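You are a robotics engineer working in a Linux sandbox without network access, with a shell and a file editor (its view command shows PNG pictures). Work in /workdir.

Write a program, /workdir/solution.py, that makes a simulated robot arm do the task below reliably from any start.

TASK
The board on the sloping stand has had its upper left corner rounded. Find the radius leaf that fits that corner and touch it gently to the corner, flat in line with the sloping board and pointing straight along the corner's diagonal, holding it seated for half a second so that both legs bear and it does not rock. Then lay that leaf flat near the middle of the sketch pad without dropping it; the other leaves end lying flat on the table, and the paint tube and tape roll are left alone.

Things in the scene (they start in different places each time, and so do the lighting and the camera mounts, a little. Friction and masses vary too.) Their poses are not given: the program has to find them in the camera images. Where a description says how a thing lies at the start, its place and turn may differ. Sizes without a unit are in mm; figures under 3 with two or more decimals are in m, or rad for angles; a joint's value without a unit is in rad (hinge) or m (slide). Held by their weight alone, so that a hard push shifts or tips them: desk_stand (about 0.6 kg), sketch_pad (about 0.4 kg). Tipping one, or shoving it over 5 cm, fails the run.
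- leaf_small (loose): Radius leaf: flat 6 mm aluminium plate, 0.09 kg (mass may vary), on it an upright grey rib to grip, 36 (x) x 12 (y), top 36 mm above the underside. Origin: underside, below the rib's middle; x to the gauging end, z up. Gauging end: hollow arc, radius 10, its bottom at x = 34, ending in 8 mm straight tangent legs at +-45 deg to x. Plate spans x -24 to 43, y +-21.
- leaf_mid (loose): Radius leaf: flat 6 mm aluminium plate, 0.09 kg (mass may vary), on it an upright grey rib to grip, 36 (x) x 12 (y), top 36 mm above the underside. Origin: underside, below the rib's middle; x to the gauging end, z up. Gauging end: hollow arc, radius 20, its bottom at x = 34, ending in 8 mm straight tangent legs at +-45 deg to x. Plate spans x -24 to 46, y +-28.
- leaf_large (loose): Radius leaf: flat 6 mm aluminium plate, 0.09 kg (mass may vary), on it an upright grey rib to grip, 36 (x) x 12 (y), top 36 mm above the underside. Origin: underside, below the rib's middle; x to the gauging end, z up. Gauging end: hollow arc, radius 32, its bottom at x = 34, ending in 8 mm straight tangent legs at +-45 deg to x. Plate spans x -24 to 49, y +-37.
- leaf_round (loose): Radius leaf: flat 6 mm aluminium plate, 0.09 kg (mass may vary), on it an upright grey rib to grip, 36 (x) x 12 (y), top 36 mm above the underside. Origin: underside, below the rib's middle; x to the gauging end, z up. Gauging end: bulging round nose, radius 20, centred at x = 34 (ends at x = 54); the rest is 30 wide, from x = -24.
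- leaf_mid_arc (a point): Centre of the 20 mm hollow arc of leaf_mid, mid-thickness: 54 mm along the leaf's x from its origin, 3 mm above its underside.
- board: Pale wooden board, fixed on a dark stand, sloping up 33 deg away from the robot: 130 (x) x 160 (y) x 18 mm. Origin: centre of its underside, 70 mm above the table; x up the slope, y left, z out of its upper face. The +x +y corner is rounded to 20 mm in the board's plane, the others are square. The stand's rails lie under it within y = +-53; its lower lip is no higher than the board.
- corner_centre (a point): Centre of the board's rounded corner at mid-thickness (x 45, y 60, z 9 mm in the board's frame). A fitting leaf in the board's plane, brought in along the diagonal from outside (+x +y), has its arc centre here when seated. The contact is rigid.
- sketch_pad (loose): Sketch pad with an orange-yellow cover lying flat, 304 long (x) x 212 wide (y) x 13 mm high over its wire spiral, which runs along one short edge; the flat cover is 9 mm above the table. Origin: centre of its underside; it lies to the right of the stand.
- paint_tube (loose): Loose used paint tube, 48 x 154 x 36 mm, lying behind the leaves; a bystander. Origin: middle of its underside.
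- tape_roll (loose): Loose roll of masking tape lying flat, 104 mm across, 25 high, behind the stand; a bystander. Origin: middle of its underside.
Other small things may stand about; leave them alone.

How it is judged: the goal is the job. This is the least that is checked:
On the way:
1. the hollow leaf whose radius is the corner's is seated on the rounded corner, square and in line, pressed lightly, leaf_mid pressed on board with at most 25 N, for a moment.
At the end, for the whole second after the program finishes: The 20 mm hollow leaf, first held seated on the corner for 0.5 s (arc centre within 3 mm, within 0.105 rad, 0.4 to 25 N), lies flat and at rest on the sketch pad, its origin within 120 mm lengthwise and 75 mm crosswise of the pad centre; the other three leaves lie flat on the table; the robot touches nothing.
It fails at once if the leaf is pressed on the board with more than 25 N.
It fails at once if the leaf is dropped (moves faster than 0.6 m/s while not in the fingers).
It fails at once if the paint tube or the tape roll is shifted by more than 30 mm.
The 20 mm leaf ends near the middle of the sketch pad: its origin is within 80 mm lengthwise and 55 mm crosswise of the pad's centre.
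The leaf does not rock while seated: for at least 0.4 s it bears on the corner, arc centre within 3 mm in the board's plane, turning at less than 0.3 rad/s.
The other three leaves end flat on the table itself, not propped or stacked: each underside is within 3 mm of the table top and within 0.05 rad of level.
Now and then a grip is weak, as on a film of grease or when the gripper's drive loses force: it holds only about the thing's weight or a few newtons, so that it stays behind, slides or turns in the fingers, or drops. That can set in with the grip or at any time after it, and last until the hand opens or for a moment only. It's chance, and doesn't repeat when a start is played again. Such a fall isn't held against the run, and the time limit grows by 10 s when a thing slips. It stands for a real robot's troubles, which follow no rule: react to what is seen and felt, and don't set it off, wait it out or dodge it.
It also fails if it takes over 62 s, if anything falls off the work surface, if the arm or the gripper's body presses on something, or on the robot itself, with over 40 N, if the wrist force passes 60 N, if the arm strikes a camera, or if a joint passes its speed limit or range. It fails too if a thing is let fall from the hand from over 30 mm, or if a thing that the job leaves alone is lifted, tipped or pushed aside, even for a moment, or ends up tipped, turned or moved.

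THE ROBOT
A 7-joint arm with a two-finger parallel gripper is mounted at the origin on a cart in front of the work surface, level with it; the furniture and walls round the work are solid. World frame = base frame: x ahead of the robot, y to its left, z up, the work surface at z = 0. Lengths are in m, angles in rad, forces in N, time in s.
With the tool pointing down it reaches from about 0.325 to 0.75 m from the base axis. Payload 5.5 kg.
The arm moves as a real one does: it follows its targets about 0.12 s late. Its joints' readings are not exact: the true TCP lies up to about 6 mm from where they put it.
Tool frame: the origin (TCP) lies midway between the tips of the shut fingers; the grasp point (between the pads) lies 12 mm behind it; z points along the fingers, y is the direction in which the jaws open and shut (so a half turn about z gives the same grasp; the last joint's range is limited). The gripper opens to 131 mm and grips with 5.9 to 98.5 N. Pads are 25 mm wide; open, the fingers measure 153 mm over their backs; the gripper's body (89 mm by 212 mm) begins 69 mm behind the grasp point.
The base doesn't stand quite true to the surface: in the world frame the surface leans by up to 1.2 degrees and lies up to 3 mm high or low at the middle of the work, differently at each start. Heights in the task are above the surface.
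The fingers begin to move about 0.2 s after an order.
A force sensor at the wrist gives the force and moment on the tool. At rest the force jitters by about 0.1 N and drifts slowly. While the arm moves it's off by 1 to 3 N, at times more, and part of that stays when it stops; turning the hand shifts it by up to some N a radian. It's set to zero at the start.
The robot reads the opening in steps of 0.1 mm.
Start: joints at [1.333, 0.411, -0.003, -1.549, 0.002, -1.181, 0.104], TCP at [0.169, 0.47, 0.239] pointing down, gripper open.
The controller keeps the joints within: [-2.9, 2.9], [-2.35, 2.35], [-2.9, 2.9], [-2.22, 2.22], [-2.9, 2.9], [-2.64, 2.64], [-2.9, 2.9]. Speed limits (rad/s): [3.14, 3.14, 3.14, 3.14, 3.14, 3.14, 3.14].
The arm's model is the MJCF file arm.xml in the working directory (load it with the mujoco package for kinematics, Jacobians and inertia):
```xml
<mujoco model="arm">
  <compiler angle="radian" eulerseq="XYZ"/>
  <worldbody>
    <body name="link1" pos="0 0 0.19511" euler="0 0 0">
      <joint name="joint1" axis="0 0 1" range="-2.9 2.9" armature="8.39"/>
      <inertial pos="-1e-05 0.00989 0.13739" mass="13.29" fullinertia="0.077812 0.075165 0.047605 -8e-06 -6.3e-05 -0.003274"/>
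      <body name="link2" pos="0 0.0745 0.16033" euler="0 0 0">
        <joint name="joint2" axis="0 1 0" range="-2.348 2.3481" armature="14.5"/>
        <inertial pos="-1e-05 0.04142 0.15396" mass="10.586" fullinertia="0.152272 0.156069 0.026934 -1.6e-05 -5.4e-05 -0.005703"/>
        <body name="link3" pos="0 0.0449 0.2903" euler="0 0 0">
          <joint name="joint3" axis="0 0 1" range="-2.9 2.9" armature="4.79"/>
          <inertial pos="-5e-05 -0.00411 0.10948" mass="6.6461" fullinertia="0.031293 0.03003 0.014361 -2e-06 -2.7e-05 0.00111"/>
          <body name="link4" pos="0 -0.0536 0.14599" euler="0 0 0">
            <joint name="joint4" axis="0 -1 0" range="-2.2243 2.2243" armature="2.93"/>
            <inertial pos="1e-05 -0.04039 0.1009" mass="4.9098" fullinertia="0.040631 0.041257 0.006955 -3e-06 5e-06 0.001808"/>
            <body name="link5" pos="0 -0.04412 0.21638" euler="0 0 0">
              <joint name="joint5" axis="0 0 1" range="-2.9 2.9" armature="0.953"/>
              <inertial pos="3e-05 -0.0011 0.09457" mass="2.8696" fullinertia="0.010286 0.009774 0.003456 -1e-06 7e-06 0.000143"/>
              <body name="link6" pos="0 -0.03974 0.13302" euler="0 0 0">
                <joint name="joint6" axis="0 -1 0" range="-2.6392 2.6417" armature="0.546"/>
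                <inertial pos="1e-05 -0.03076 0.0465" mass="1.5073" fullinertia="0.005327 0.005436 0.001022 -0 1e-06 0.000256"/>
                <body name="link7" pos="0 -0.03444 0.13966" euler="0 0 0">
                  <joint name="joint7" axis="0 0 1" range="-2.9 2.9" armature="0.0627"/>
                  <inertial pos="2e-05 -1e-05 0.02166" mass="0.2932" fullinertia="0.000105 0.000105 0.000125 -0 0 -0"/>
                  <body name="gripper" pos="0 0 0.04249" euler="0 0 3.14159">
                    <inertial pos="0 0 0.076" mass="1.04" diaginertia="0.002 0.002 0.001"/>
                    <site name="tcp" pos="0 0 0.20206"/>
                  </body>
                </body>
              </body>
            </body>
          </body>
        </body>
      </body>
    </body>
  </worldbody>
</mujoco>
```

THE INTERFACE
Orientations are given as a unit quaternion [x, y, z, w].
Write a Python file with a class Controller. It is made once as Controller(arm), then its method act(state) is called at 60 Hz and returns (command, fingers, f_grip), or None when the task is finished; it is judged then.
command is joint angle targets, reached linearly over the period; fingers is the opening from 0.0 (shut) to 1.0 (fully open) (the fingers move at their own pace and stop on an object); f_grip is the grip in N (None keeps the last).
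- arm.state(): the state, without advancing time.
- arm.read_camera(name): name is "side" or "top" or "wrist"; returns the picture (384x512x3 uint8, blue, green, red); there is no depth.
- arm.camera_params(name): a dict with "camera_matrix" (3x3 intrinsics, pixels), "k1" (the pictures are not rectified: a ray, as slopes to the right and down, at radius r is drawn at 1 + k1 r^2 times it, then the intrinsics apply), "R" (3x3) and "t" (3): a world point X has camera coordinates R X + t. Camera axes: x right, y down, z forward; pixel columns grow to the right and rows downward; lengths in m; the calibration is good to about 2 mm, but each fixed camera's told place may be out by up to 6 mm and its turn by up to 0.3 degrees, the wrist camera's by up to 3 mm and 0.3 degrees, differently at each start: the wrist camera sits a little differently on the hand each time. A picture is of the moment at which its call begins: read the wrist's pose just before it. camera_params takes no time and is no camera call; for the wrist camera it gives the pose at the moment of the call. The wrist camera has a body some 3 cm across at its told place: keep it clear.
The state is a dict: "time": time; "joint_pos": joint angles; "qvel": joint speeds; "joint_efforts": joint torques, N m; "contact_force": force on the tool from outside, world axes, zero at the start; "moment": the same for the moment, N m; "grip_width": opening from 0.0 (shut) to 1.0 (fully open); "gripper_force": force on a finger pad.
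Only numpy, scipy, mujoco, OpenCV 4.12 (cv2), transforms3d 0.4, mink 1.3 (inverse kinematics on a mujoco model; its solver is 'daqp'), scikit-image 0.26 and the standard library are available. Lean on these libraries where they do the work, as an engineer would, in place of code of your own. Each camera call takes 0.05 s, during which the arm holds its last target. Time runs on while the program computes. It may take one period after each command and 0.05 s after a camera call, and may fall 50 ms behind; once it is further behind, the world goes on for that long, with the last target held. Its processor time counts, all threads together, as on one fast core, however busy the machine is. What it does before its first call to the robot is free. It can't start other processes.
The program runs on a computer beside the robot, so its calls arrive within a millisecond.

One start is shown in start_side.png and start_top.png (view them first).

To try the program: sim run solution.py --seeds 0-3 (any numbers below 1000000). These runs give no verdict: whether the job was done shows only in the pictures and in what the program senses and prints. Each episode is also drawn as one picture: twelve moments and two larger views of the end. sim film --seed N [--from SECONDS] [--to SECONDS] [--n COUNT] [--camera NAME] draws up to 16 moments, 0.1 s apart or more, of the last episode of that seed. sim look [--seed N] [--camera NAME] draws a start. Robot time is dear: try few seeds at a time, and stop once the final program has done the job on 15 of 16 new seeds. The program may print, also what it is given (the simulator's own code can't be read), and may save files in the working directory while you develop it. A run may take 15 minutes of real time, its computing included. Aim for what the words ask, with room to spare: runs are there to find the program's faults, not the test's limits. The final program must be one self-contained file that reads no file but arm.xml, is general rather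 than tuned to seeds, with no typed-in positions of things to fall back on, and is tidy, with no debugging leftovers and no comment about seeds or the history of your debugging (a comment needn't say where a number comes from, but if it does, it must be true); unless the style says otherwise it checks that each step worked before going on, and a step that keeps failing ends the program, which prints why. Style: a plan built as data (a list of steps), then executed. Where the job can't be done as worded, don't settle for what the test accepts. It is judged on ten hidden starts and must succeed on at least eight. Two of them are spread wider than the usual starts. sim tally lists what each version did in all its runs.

View /workdir/start_side.png

View /workdir/start_top.png

```bash
cd /workdir; ls -la; cat arm.xml; sim --help; sim run --help; sim film --help; sim look --help; nproc; python -V
```

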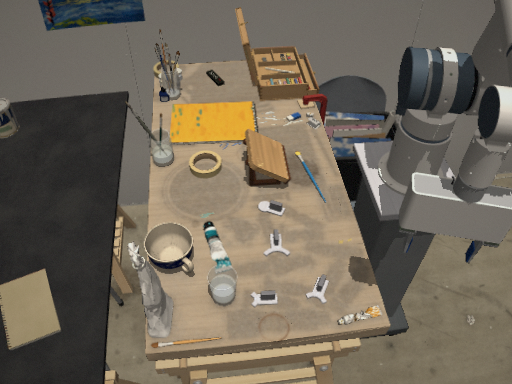

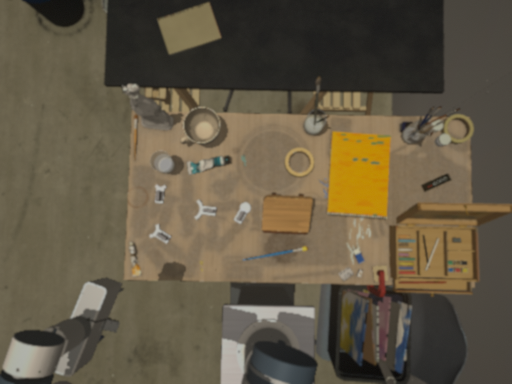

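```text
total 516
drwxr-xr-x  3 agent agent   4096 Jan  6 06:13 .
drwxr-xr-x 23 root  root    4096 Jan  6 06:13 ..
-rw-r--r--  1 agent agent   2440 Jan  1  1970 arm.xml
drwxr-xr-x  2 agent agent   4096 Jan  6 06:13 pics
-rw-r--r--  1 agent agent 295976 Jan  1  1970 start_side.png
-rw-r--r--  1 agent agent 211196 Jan  1  1970 start_top.png
<mujoco model="arm">
  <compiler angle="radian" eulerseq="XYZ"/>
  <worldbody>
    <body name="link1" pos="0 0 0.19511" euler="0 0 0">
      <joint name="joint1" axis="0 0 1" range="-2.9 2.9" armature="8.39"/>
      <inertial pos="-1e-05 0.00989 0.13739" mass="13.29" fullinertia="0.077812 0.075165 0.047605 -8e-06 -6.3e-05 -0.003274"/>
      <body name="link2" pos="0 0.0745 0.16033" euler="0 0 0">
        <joint name="joint2" axis="0 1 0" range="-2.348 2.3481" armature="14.5"/>
        <inertial pos="-1e-05 0.04142 0.15396" mass="10.586" fullinertia="0.152272 0.156069 0.026934 -1.6e-05 -5.4e-05 -0.005703"/>
        <body name="link3" pos="0 0.0449 0.2903" euler="0 0 0">
          <joint name="joint3" axis="0 0 1" range="-2.9 2.9" armature="4.79"/>
          <inertial pos="-5e-05 -0.00411 0.10948" mass="6.6461" fullinertia="0.031293 0.03003 0.014361 -2e-06 -2.7e-05 0.00111"/>
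          <body name="link4" pos="0 -0.0536 0.14599" euler="0 0 0">
            <joint name="joint4" axis="0 -1 0" range="-2.2243 2.2243" armature="2.93"/>
            <inertial pos="1e-05 -0.04039 0.1009" mass="4.9098" fullinertia="0.040631 0.041257 0.006955 -3e-06 5e-06 0.001808"/>
            <body name="link5" pos="0 -0.04412 0.21638" euler="0 0 0">
              <joint name="joint5" axis="0 0 1" range="-2.9 2.9" armature="0.953"/>
              <inertial pos="3e-05 -0.0011 0.09457" mass="2.8696" fullinertia="0.010286 0.009774 0.003456 -1e-06 7e-06 0.000143"/>
              <body name="link6" pos="0 -0.03974 0.13302" euler="0 0 0">
                <joint name="joint6" axis="0 -1 0" range="-2.6392 2.6417" armature="0.546"/>
                <inertial pos="1e-05 -0.03076 0.0465" mass="1.5073" fullinertia="0.005327 0.005436 0.001022 -0 1e-06 0.000256"/>
                <body name="link7" pos="0 -0.03444 0.13966" euler="0 0 0">
                  <joint name="joint7" axis="0 0 1" range="-2.9 2.9" armature="0.0627"/>
                  <inertial pos="2e-05 -1e-05 0.02166" mass="0.2932" fullinertia="0.000105 0.000105 0.000125 -0 0 -0"/>
                  <body name="gripper" pos="0 0 0.04249" euler="0 0 3.14159">
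                    <inertial pos="0 0 0.076" mass="1.04" diaginertia="0.002 0.002 0.001"/>
                    <site name="tcp" pos="0 0 0.20206"/>
                  </body>
                </body>
              </body>
            </body>
          </body>
        </body>
      </body>
    </body>
  </worldbody>
</mujoco>usage: sim [-h] {run,look,film,tally} ...

positional arguments:
  {run,look,film,tally}

options:
  -h, --help            show this help message and exit
usage: sim run [-h] [--seeds SEEDS] [--film] program

positional arguments:
  program

options:
  -h, --help     show this help message and exit
  --seeds SEEDS
  --film
usage: sim film [-h] [--seed SEED] [--from START] [--to STOP] [--n N]
                [--camera CAMERA]

options:
  -h, --help       show this help message and exit
  --seed SEED
  --from START
  --to STOP
  --n N
  --camera CAMERA
usage: sim look [-h] [--seed SEED] [--camera CAMERA]

options:
  -h, --help       show this help message and exit
  --seed SEED
  --camera CAMERA
4
Python 3.13.15
```

```bash
cd /workdir; for s in 1 2 3; do sim look --seed $s; done; sim look --seed 1 --camera wrist; ls pics
cat > probe.py <<'E'
import numpy as np, cv2, mujoco
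np.set_printoptions(precision=4,suppress=True)
class Controller:
    def __init__(s,arm):
        s.arm=arm
    def act(s,st):
        print(st)
        m=mujoco.MjModel.from_xml_path('arm.xml');d=mujoco.MjData(m);d.qpos[:]=st['joint_pos'];mujoco.mj_kinematics(m,d)
        p=d.site_xpos[0];R=d.site_xmat[0].reshape(3,3);print(p,R)
        for c in ['side','top','wrist']:
            P=s.arm.camera_params(c);print(c,P)
            Rc=np.array(P['R']);t=np.array(P['t']);print('pos',-Rc.T@t)
            if c=='wrist':print('in tool',R.T@(-Rc.T@t-p),R.T@Rc.T)
        return None
E
sim run probe.py --seeds 0
```

```text
picture: /workdir/pics/look_1.png
picture: /workdir/pics/look_2.png
picture: /workdir/pics/look_3.png
picture: /workdir/pics/look_4.png
look_1.png
look_2.png
look_3.png
look_4.png
seed 0: ran (1.3 s)
  peaks (forces smoothed over 0.04 s; joint_speed as a share of its limit): {'wrist_N': 0.13, 'joint_speed': 0.0}
  printed:
    {'time': 0.0, 'joint_pos': array([ 1.3326,  0.4115, -0.002 , -1.5492,  0.0027, -1.1811,  0.1039]), 'qvel': array([-0.0012, -0.0013, -0.0011,  0.001 ,  0.0013,  0.0025,  0.0001]), 'joint_efforts': array([ -0.1682, -84.8511,  -5.2165,  29.7607,  -1.9048,  -0.0761,
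             0.0092]), 'contact_force': array([0., 0., 0.]), 'moment': array([-0.0018, -0.0012, -0.0028]), 'gripper_force': 0.0, 'grip_width': 0.999633867276888}
    [0.1684 0.4708 0.2382] [[ 0.3382  0.9411 -0.0017]
     [ 0.9411 -0.3382  0.0002]
     [-0.0004 -0.0017 -1.    ]]
    side {'camera_matrix': array([[464.6393,   0.    , 254.9913],
           [  0.    , 464.6393, 190.375 ],
           [  0.    ,   0.    ,   1.    ]]), 'k1': -0.1690674811691111, 'R': array([[-0.9893,  0.1459, -0.0056],
           [ 0.1102,  0.7209, -0.6842],
           [-0.0958, -0.6775, -0.7293]]), 't': array([ 0.4981, -0.0345,  1.4778])}
    pos [0.6382 0.9534 1.0569]
    top {'camera_matrix': array([[391.7806,   0.    , 254.7941],
           [  0.    , 391.7806, 197.7338],
           [  0.    ,   0.    ,   1.    ]]), 'k1': 0.046266221214301254, 'R': array([[ 0.0027, -1.    , -0.0093],
           [-0.9952, -0.0017, -0.0981],
           [ 0.0981,  0.0095, -0.9951]]), 't': array([0.0845, 0.5379, 1.3518])}
    pos [0.4025 0.0725 1.3988]
    wrist {'camera_matrix': array([[295.3676,   0.    , 255.7663],
           [  0.    , 295.3676, 190.1343],
           [  0.    ,   0.    ,   1.    ]]), 'k1': -0.008577662043284319, 'R': array([[ 0.9407, -0.3393, -0.0034],
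           [-0.3287, -0.9135,  0.2398],
           [-0.0844, -0.2244, -0.9708]]), 't': array([0.0041, 0.454 , 0.5442])}
    pos [0.1913 0.5383 0.4195]
    in tool [ 0.0712 -0.0016 -0.1813] [[-0.0012 -0.9709 -0.2394]
     [ 1.     -0.0007 -0.0019]
     [ 0.0017 -0.2394  0.9709]]
1 run
```

View /workdir/pics/look_1.png

View /workdir/pics/look_2.png

View /workdir/pics/look_3.png

View /workdir/pics/look_4.png

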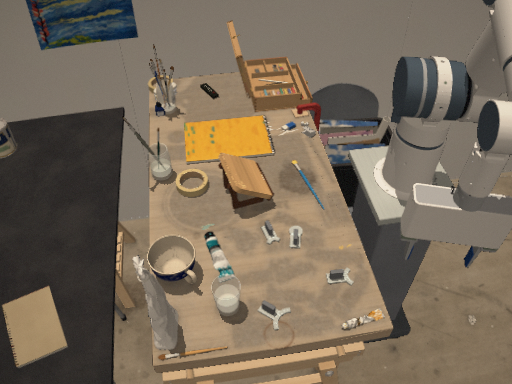

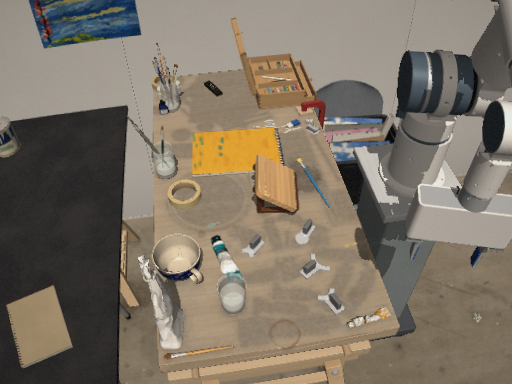

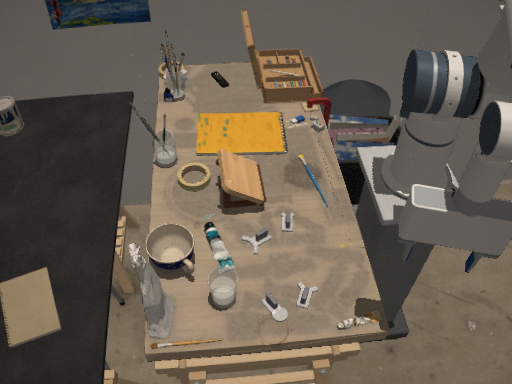

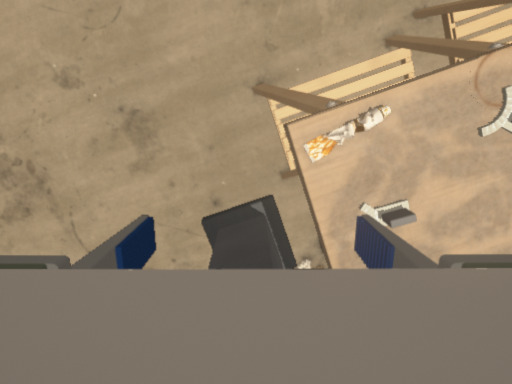

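```bash
cd /workdir; mkdir -p data; cat > probe.py <<'E'
import numpy as np, cv2, mujoco, mink, pickle, time, os
from scipy.spatial.transform import Rotation as Rot
def down(psi): 
    c,s=np.cos(psi),np.sin(psi); return np.array([[c,s,0],[s,-c,0],[0,0,-1.]])
class Controller:
    def __init__(s,arm):
        s.arm=arm; s.m=mujoco.MjModel.from_xml_path('arm.xml'); s.cfg=mink.Configuration(s.m); s.g=s.run(); s.out=[]; s.log=[]
    def ik(s,p,R,q):
        s.cfg.update(q); t=mink.FrameTask('tcp','site',1,.3); t.set_target(mink.SE3.from_rotation_and_translation(mink.SO3.from_matrix(R),np.array(p)))
        for i in range(60):
            v=mink.solve_ik(s.cfg,[t],1,'daqp',1e-4); v*=min(1,.2/(abs(v).max()+1e-9)); s.cfg.integrate_inplace(v,1)
        return s.cfg.q.copy()
    def snap(s,c):
        q=s.arm.state()['joint_pos'];P=s.arm.camera_params(c);s.out.append(dict(cam=c,q=q,P=P,img=s.arm.read_camera(c)))
    def run(s):
        q=np.array(s.st['joint_pos']); s.snap('top'); s.snap('side')
        for p,psi in [((.47,.27,.24),0),((.47,.33,.14),0),((.47,.2,.17),0),((.45,0,.24),0),((.56,-.27,.26),0)]:
            q1=s.ik(p,down(psi),q); n=int(60*max(.7,abs(q1-q).max()*1.5))
            for i in range(1,n+1):
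                u=i/n; yield q+(q1-q)*(10*u**3-15*u**4+6*u**5)
            q=q1
            for i in range(25): yield q
            s.snap('wrist')
        s.snap('top');s.snap('side')
        pickle.dump((s.out,s.log),open('data/p_%d.pkl'%time.time_ns(),'wb'))
    def act(s,st):
        s.st=st; q=next(s.g,None); s.log.append((st,q))
        return None if q is None else (q,1.,None)
E
sim run probe.py --seeds 0-5; ls data
```

```text
seed 0: ran (7.75 s)
  peaks (forces smoothed over 0.04 s; joint_speed as a share of its limit): {'wrist_N': 4.25, 'joint_speed': 0.4}
seed 1: ran (7.75 s)
  peaks (forces smoothed over 0.04 s; joint_speed as a share of its limit): {'wrist_N': 4.33, 'joint_speed': 0.4}
seed 2: ran (7.75 s)
  peaks (forces smoothed over 0.04 s; joint_speed as a share of its limit): {'wrist_N': 4.34, 'joint_speed': 0.4}
seed 3: ran (7.75 s)
  peaks (forces smoothed over 0.04 s; joint_speed as a share of its limit): {'wrist_N': 4.32, 'joint_speed': 0.4}
seed 4: ran (7.75 s)
  peaks (forces smoothed over 0.04 s; joint_speed as a share of its limit): {'wrist_N': 4.25, 'joint_speed': 0.4}
seed 5: ran (7.75 s)
  peaks (forces smoothed over 0.04 s; joint_speed as a share of its limit): {'wrist_N': 4.26, 'joint_speed': 0.4}
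seed 0 drawn, picture: /workdir/pics/film_7_0.png
seed 1 drawn, picture: /workdir/pics/film_7_1.png
seed 2 drawn, picture: /workdir/pics/film_7_2.png
seed 3 drawn, picture: /workdir/pics/film_7_3.png
seed 4 drawn, picture: /workdir/pics/film_7_4.png
seed 5 drawn, picture: /workdir/pics/film_7_5.png
6 run
p_1799216208783028108.pkl
p_1799216209751862690.pkl
p_1799216210725571566.pkl
p_1799216211110438874.pkl
p_1799216246256715394.pkl
p_1799216246537243450.pkl
```

```bash
cd /workdir; cat > m.py <<'E'
import pickle,glob,cv2,numpy as np
fs=sorted(glob.glob('data/p_*.pkl'))
for k in range(2):
    rows=[]
    for f in fs[3*k:3*k+3]:
        o,_=pickle.load(open(f,'rb'))
        rows.append(np.hstack([o[0]['img'][60:330]]+[o[i]['img'][:270] for i in (2,5,6)]))
    cv2.imwrite(f'm{k}.png',np.vstack(rows))
o,_=pickle.load(open(fs[0],'rb'))
cv2.imwrite('m2.png',np.vstack([cv2.resize(o[i]['img'][:280],None,fx=3,fy=3,interpolation=cv2.INTER_CUBIC) for i in (3,5)]))
E
python m.py
```

View /workdir/m0.png

View /workdir/m1.png

View /workdir/m2.png

View /workdir/pics/film_7_0.png

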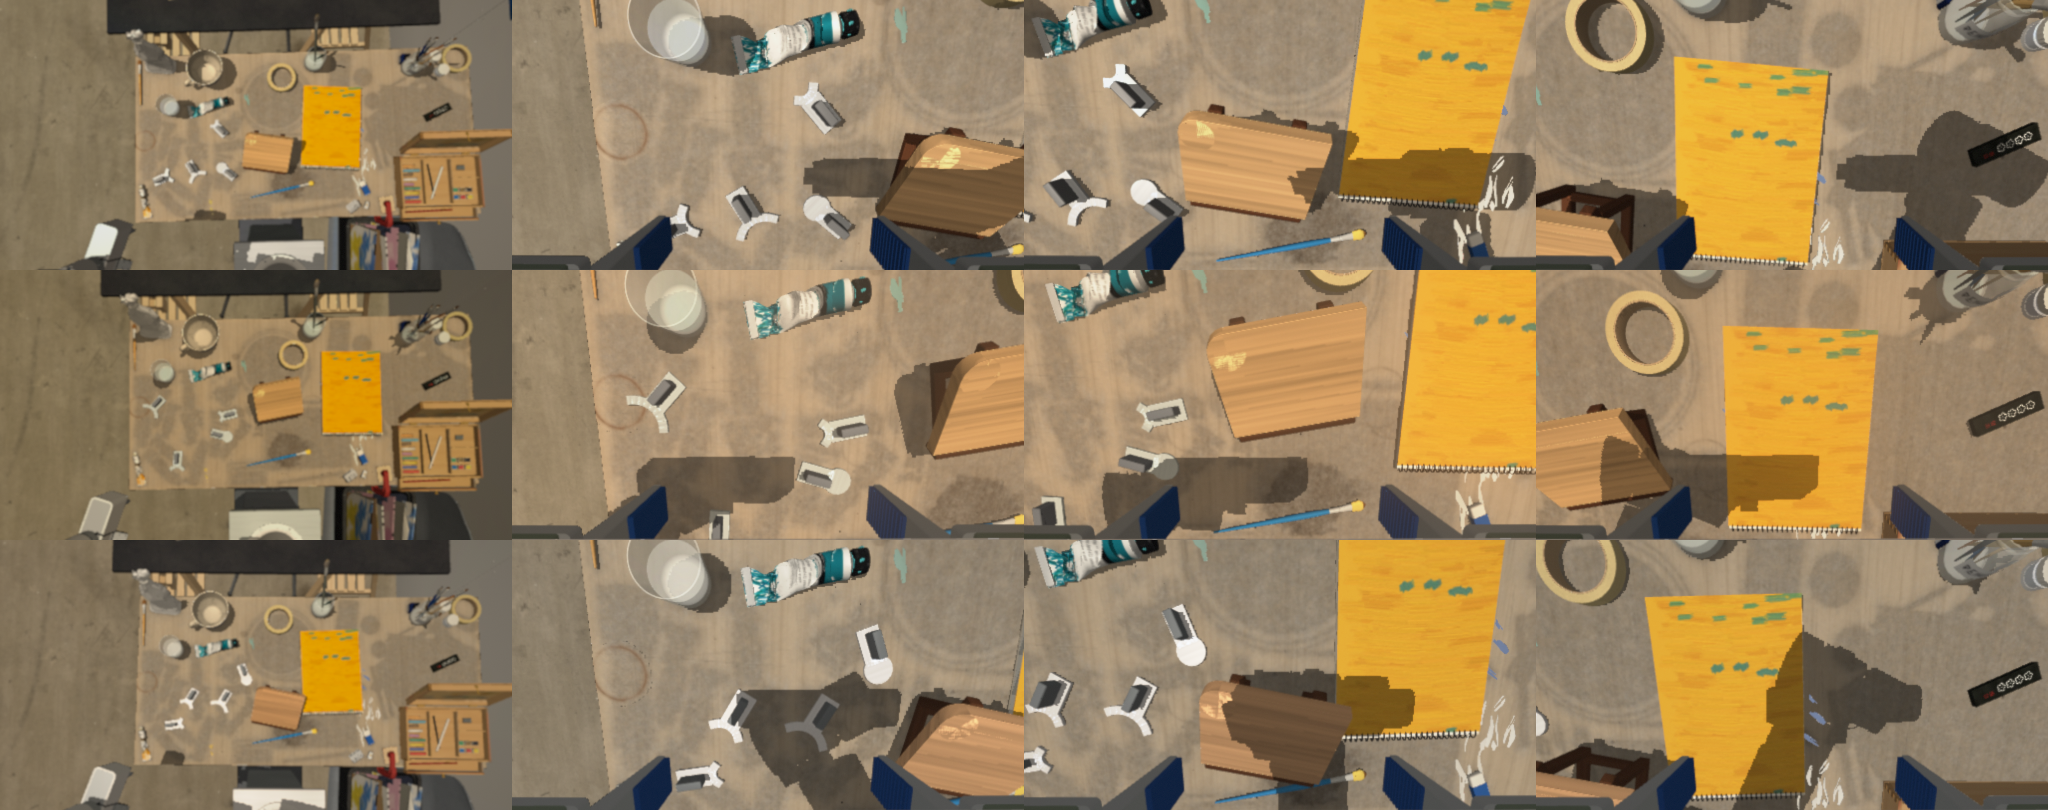

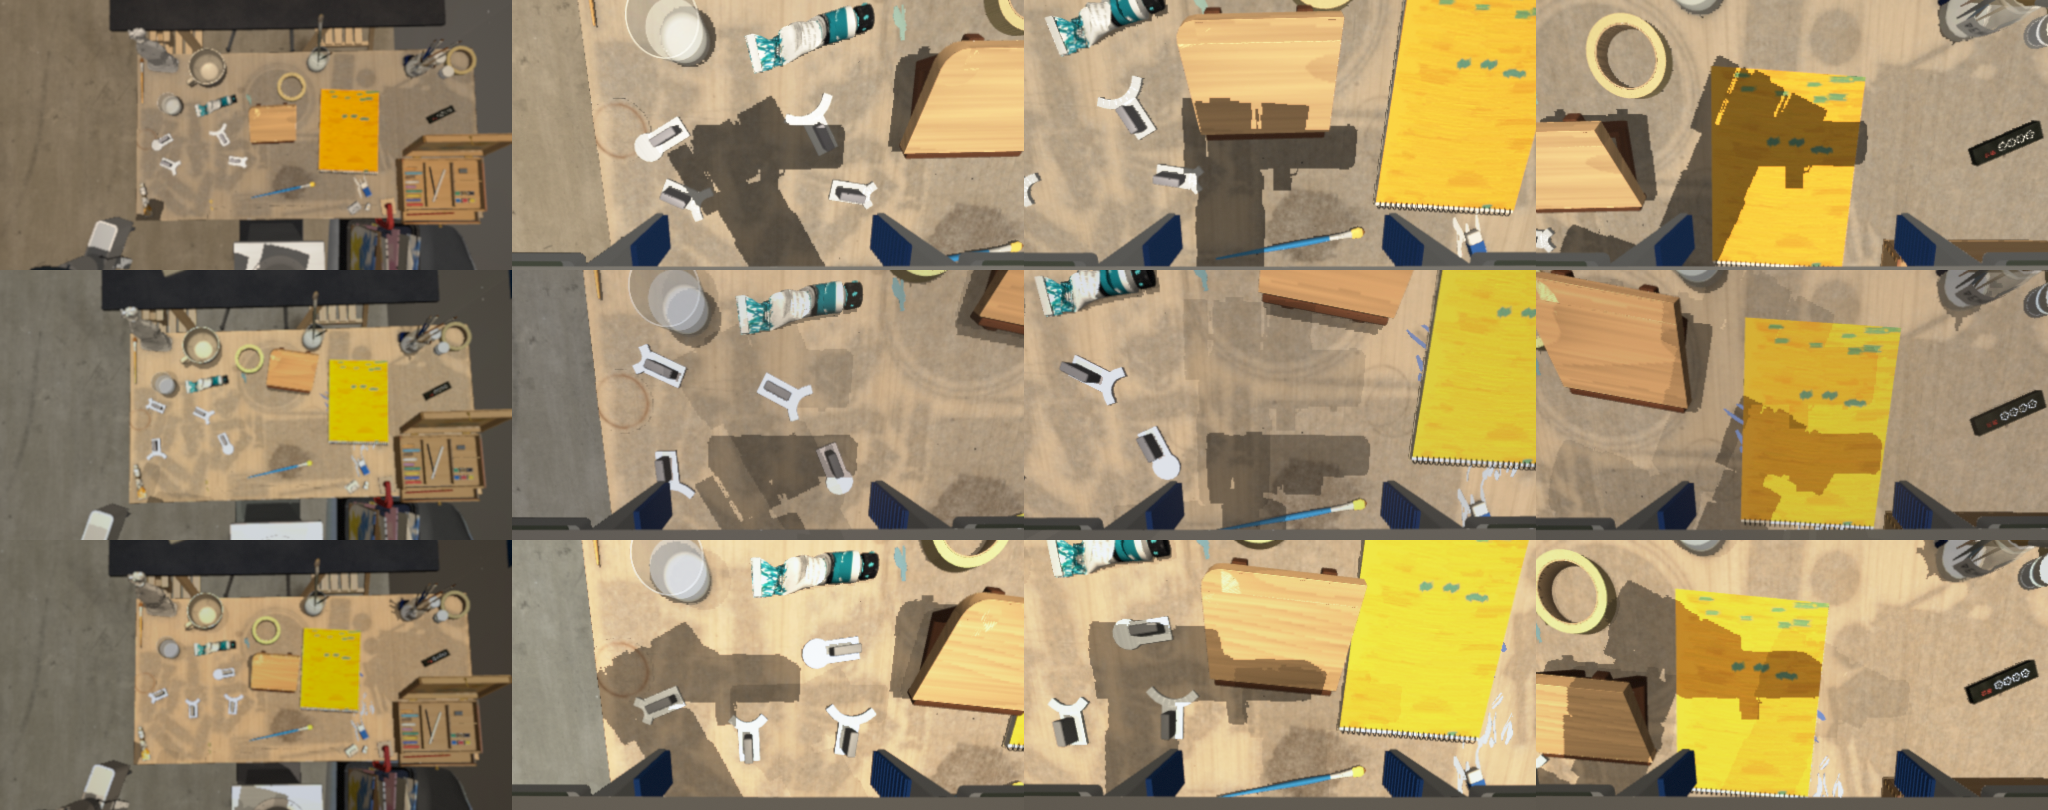

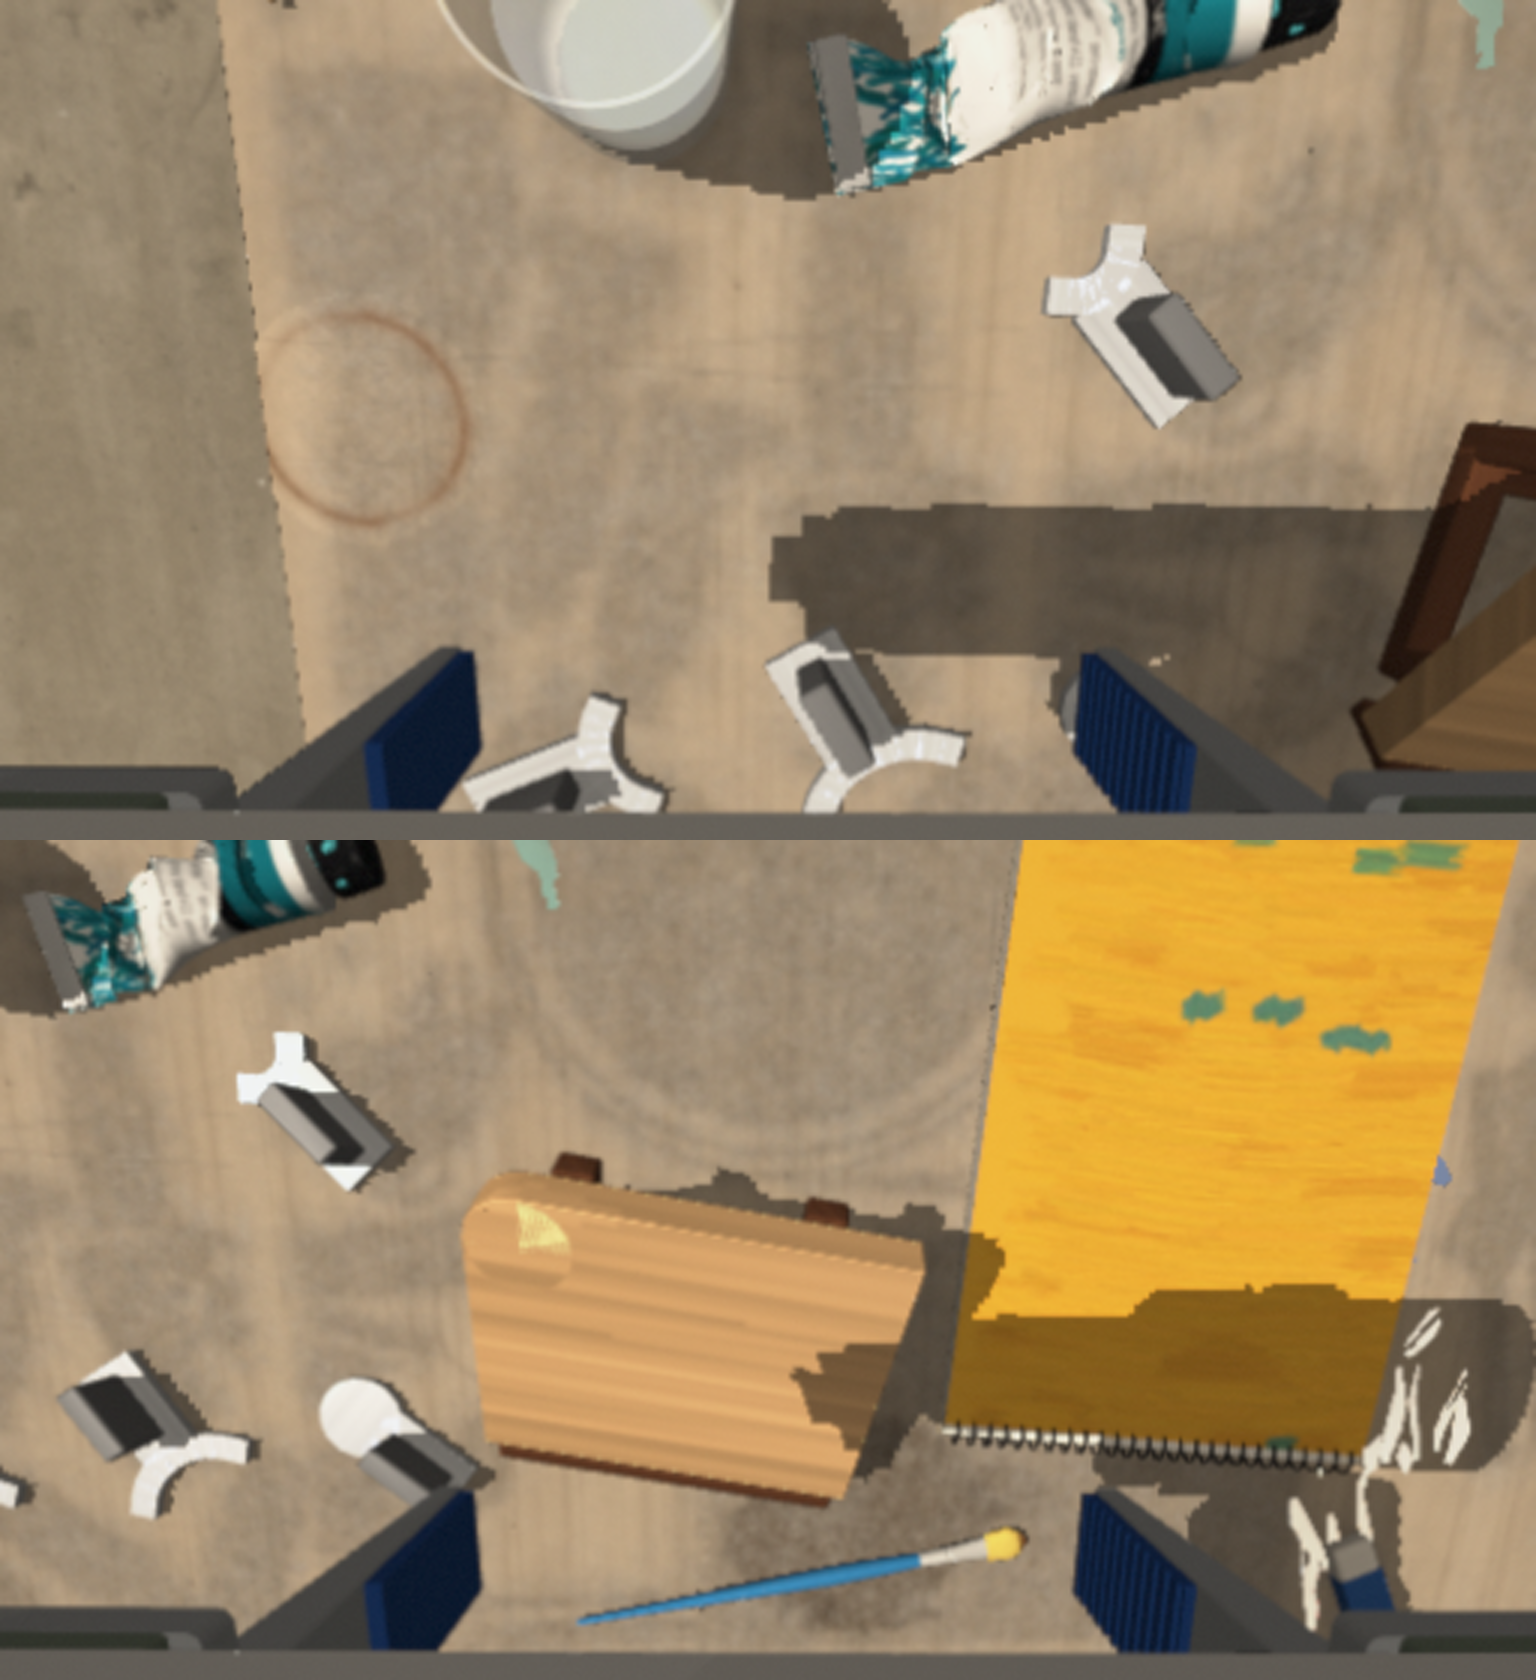

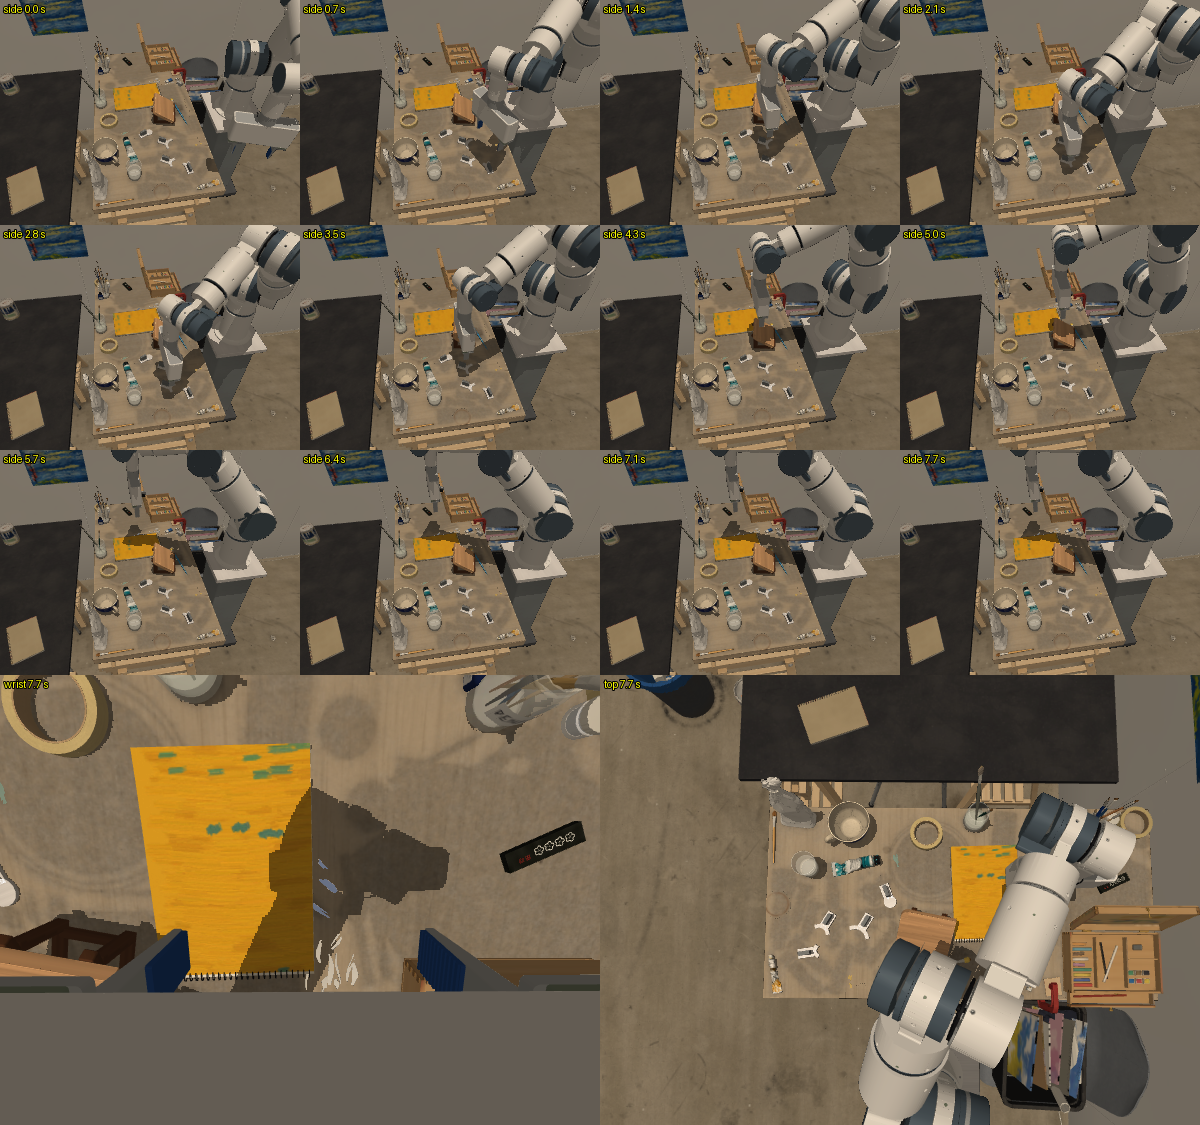

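```bash
cd /workdir; cat > m.py <<'E'
import pickle,glob,cv2,numpy as np
fs=sorted(glob.glob('data/p_*.pkl'))
def ch(im):
    f=im.astype(np.float32)+2
    w=(f[...,2]-f[...,0])/(f[...,2]+f[...,0])
    return cv2.applyColorMap(np.clip((w+.1)/.7*255,0,255).astype(np.uint8),cv2.COLORMAP_TURBO)
rows=[]
for f in fs:
    o,_=pickle.load(open(f,'rb'))
    t=cv2.resize(o[0]['img'][130:265,130:400],None,fx=2,fy=2)
    rows.append(np.hstack([t,ch(t)]+[ch(o[i]['img'][:270]) for i in (2,5)]))
cv2.imwrite('m0.png',np.vstack(rows))
np.set_printoptions(precision=4,suppress=True,linewidth=150)
o,log=pickle.load(open(fs[0],'rb'))
for st,q in log[::8]:
    if q is not None: print('%.2f'%st['time'],(q-st['joint_pos'])*1000,st['contact_force'],st['moment'])
E
python m.py
```

View /workdir/m0.png

```text
0.00 [-0.0433  0.0139 -0.0207  0.0196  0.012  -0.0062  0.0309] [0. 0. 0.] [ 0.0007  0.0036 -0.002 ]
0.23 [-24.1272   7.3541 -11.4981  10.666    6.884   -3.5341  17.4219] [0.1053 0.1521 0.8998] [ 0.0267 -0.0206  0.0061]
0.37 [-96.5548  29.1742 -50.6594  47.2341  24.3253 -14.46    62.1927] [-5.3754  0.9217 -1.1528] [0.1247 0.3968 0.0043]
0.50 [-152.2948   47.2192  -76.4592   70.8919   39.9013  -22.7058  100.57  ] [-1.9888  1.6614  0.0671] [0.2311 0.1952 0.0039]
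0.63 [-151.0142   46.0607  -75.8432   71.7947   41.7518  -23.6287  103.9283] [-1.8647  3.2089  0.1553] [ 0.1558 -0.1369 -0.0089]
0.77 [-92.5634  27.3362 -48.1154  49.0434  29.1376 -16.4312  69.5139] [ 3.5051 -3.1832 -0.6163] [-0.1486 -0.3428 -0.0148]
0.90 [-19.7407   4.5398 -13.831   19.1237  11.1575  -6.4484  22.6604] [ 3.4656 -4.6406  0.9598] [-0.3337 -0.3077 -0.0156]
1.03 [ 2.0322 -2.384  -3.6462  6.8745  2.4595 -1.8164  3.5179] [ 0.5687 -1.4183  0.3976] [-0.1332 -0.1043 -0.0137]
1.17 [ 0.4231 -2.339  -3.7167  3.063   0.4163 -0.8166  0.7377] [-0.1363 -1.0277  0.2839] [-0.0714 -0.0656 -0.0057]
1.30 [-0.6831 -2.1651 -1.7969  1.5243  0.3618 -0.405   0.2127] [-0.129  -0.4009  0.3951] [-0.0197 -0.0472 -0.0083]
1.48 [ 0.6438  1.3741  0.2038 -0.0713  0.7892  4.0872  1.785 ] [-0.002  -0.3779  0.2474] [-0.0241 -0.0385 -0.0114]
1.62 [ 9.8686 29.2659  8.1166 -5.8775  3.3368 34.7626 12.1628] [-0.9138 -1.5494  0.8802] [-0.153   0.0899 -0.0053]
1.75 [ 18.1282  52.6364  19.2739 -15.3108   6.4157  56.3242  22.0556] [ 0.5508 -1.8065  1.822 ] [-0.0981 -0.1006 -0.0029]
1.88 [ 16.3988  46.7242  16.9899 -14.0446   5.3132  54.1473  21.4743] [ 0.2263 -0.1229  1.1827] [ 0.0064 -0.0272 -0.0068]
2.02 [ 6.5169 19.7124  9.4774 -8.6321  1.967  26.8646 10.6066] [-1.2883  1.4566 -1.1465] [ 0.0679 -0.0278 -0.0036]
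2.15 [-0.4094  0.6891  3.3556 -3.394  -0.0057  5.0661  1.7458] [-0.6105  0.0926 -1.0452] [ 0.0376 -0.0027 -0.0135]
2.28 [-0.1786  0.7827  3.0152 -2.7077  0.277   1.1503  0.1395] [ 0.3609 -0.4316  0.9683] [-0.0289 -0.0737 -0.0158]
2.42 [-0.3813  0.6291  1.3145 -1.1896  0.176   0.5096 -0.0298] [-0.4058 -0.1657  0.5837] [-0.0165 -0.0283 -0.0128]
2.60 [-0.8053  0.1455  0.3552 -1.0605  0.2271  0.243  -0.7568] [-0.0962 -0.3243  0.4693] [-0.0159 -0.0358 -0.0081]
2.73 [-16.7957 -15.0533  -6.9603 -18.4531   2.0632   2.7497 -25.9627] [0.7031 0.3639 0.5309] [ 0.0137 -0.0813 -0.0257]
2.87 [-43.3291 -43.8848 -25.5645 -45.0565   2.9993   7.0107 -59.8061] [-1.607   2.6663 -1.0503] [ 0.2226  0.0431 -0.0092]
3.00 [-48.1352 -48.7525 -26.9766 -54.1077   4.9556   8.4387 -71.7983] [ 0.6603 -0.3565  0.6738] [ 0.0079 -0.0827 -0.0149]
3.13 [-28.9472 -30.4691 -17.2167 -34.2242   3.705    5.9468 -48.1063] [ 0.4535 -1.7832  1.3397] [-0.1694 -0.0587 -0.0074]
3.27 [ -4.9116  -6.8507  -6.0177  -6.698    1.287    1.9046 -13.2363] [-0.6544 -2.3605  0.4587] [-0.2071 -0.0077 -0.0051]
3.40 [-1.0561 -1.8466 -3.6102 -0.8461 -0.0703  0.087  -2.2081] [-0.0667 -0.2833  0.5247] [-0.0271 -0.0371 -0.0076]
3.53 [-0.9277 -1.8271 -2.3993 -0.5802 -0.2978 -0.0793 -0.6216] [ 0.4485 -0.3993  0.5662] [-0.038  -0.0467 -0.0057]
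3.67 [-0.9434 -1.7925 -1.1817 -0.2256 -0.2891 -0.0301 -0.2845] [ 0.0226 -0.5125  0.5107] [-0.0276 -0.0413 -0.0024]
3.85 [-16.4417  -9.0035  -4.6606  -3.7304  -1.408   -5.389  -18.3467] [-0.3944  0.1579  0.7377] [ 0.0093 -0.026  -0.0056]
3.98 [-69.9045 -38.7841 -20.6325 -15.0775  -6.9449 -26.2962 -77.2581] [ 0.831   4.356  -1.1113] [ 0.3083 -0.0434 -0.0141]
4.12 [-102.5254  -57.5245  -28.5114  -22.7449  -13.2306  -37.2302 -117.7685] [-0.3652  0.9612  0.3774] [ 0.1815 -0.0975 -0.0083]
4.25 [-80.2735 -44.7842 -19.9519 -18.8257 -10.2591 -31.3887 -98.9103] [ 1.1676 -1.2643  1.3628] [-0.1711 -0.1094 -0.0006]
4.38 [-24.8044 -12.3567  -3.4316  -6.4521  -6.1706 -13.7042 -38.6605] [-2.22   -3.2848  1.0141] [-0.3262  0.0375 -0.0016]
4.52 [ 1.4583  2.84    2.2379 -0.3115 -4.0023 -4.0554 -5.5313] [-0.975  -1.5588  1.4234] [-0.1747  0.0118 -0.0073]
4.65 [ 1.2336  2.5718  1.667  -0.0056 -2.7024 -1.805  -0.5906] [-0.0538 -0.9375  1.0595] [-0.0814 -0.0296 -0.0061]
4.78 [ 0.9864  2.3524  1.3569  0.058  -1.6258 -0.9875 -0.    ] [ 0.121  -0.0894  0.36  ] [-0.0199 -0.0369 -0.0103]
4.97 [-2.9283  4.1     2.4469  3.3411 -0.7861 -1.9462 -2.169 ] [-0.001  -0.4202  0.5786] [-0.0379 -0.0343 -0.01  ]
5.10 [-46.3039  22.899   13.8613  44.1174  -3.0268 -17.421  -24.8733] [-1.6742  0.5393 -0.7121] [ 0.0905  0.1622 -0.0042]
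5.23 [-109.778    50.8019   29.0383   99.4715   -6.493   -43.2134  -61.2045] [-0.9955  1.9765 -0.541 ] [ 0.1602  0.0592 -0.0138]
5.37 [-154.6885   70.4735   40.2678  139.9493   -8.9878  -62.515   -88.587 ] [-0.7047  2.6715 -0.7937] [ 0.1743 -0.0101 -0.0154]
5.50 [-157.796    70.2815   41.2859  143.9316   -8.9863  -65.7599  -92.6258] [-1.3848  0.7239  0.2454] [ 0.0721 -0.1493 -0.0039]
5.63 [-116.476    50.2978   32.1625  110.0216   -6.2734  -50.8109  -71.3337] [ 0.6972 -0.5299  0.6205] [-0.1092 -0.1805 -0.0052]
5.77 [-51.1613  20.2197  17.227   54.6814  -2.3737 -25.0801 -35.137 ] [ 0.628  -3.6671  1.4121] [-0.2717 -0.0906  0.0019]
5.90 [-4.5213 -1.1404  5.3572 12.9048  0.1519 -5.223  -7.1859] [-0.1238 -3.0765  0.2826] [-0.2518 -0.0361 -0.0109]
6.03 [-2.18   -1.8392  1.0152  3.1459 -0.3062 -0.6038 -0.7424] [0.0298 1.0816 1.6293] [ 0.062  -0.1217 -0.0012]
6.17 [-0.837  -2.3853  0.6046  2.2759 -0.0607 -0.0064 -0.0616] [-0.6835 -0.7705  0.3241] [-0.0746 -0.0023 -0.0044]
```

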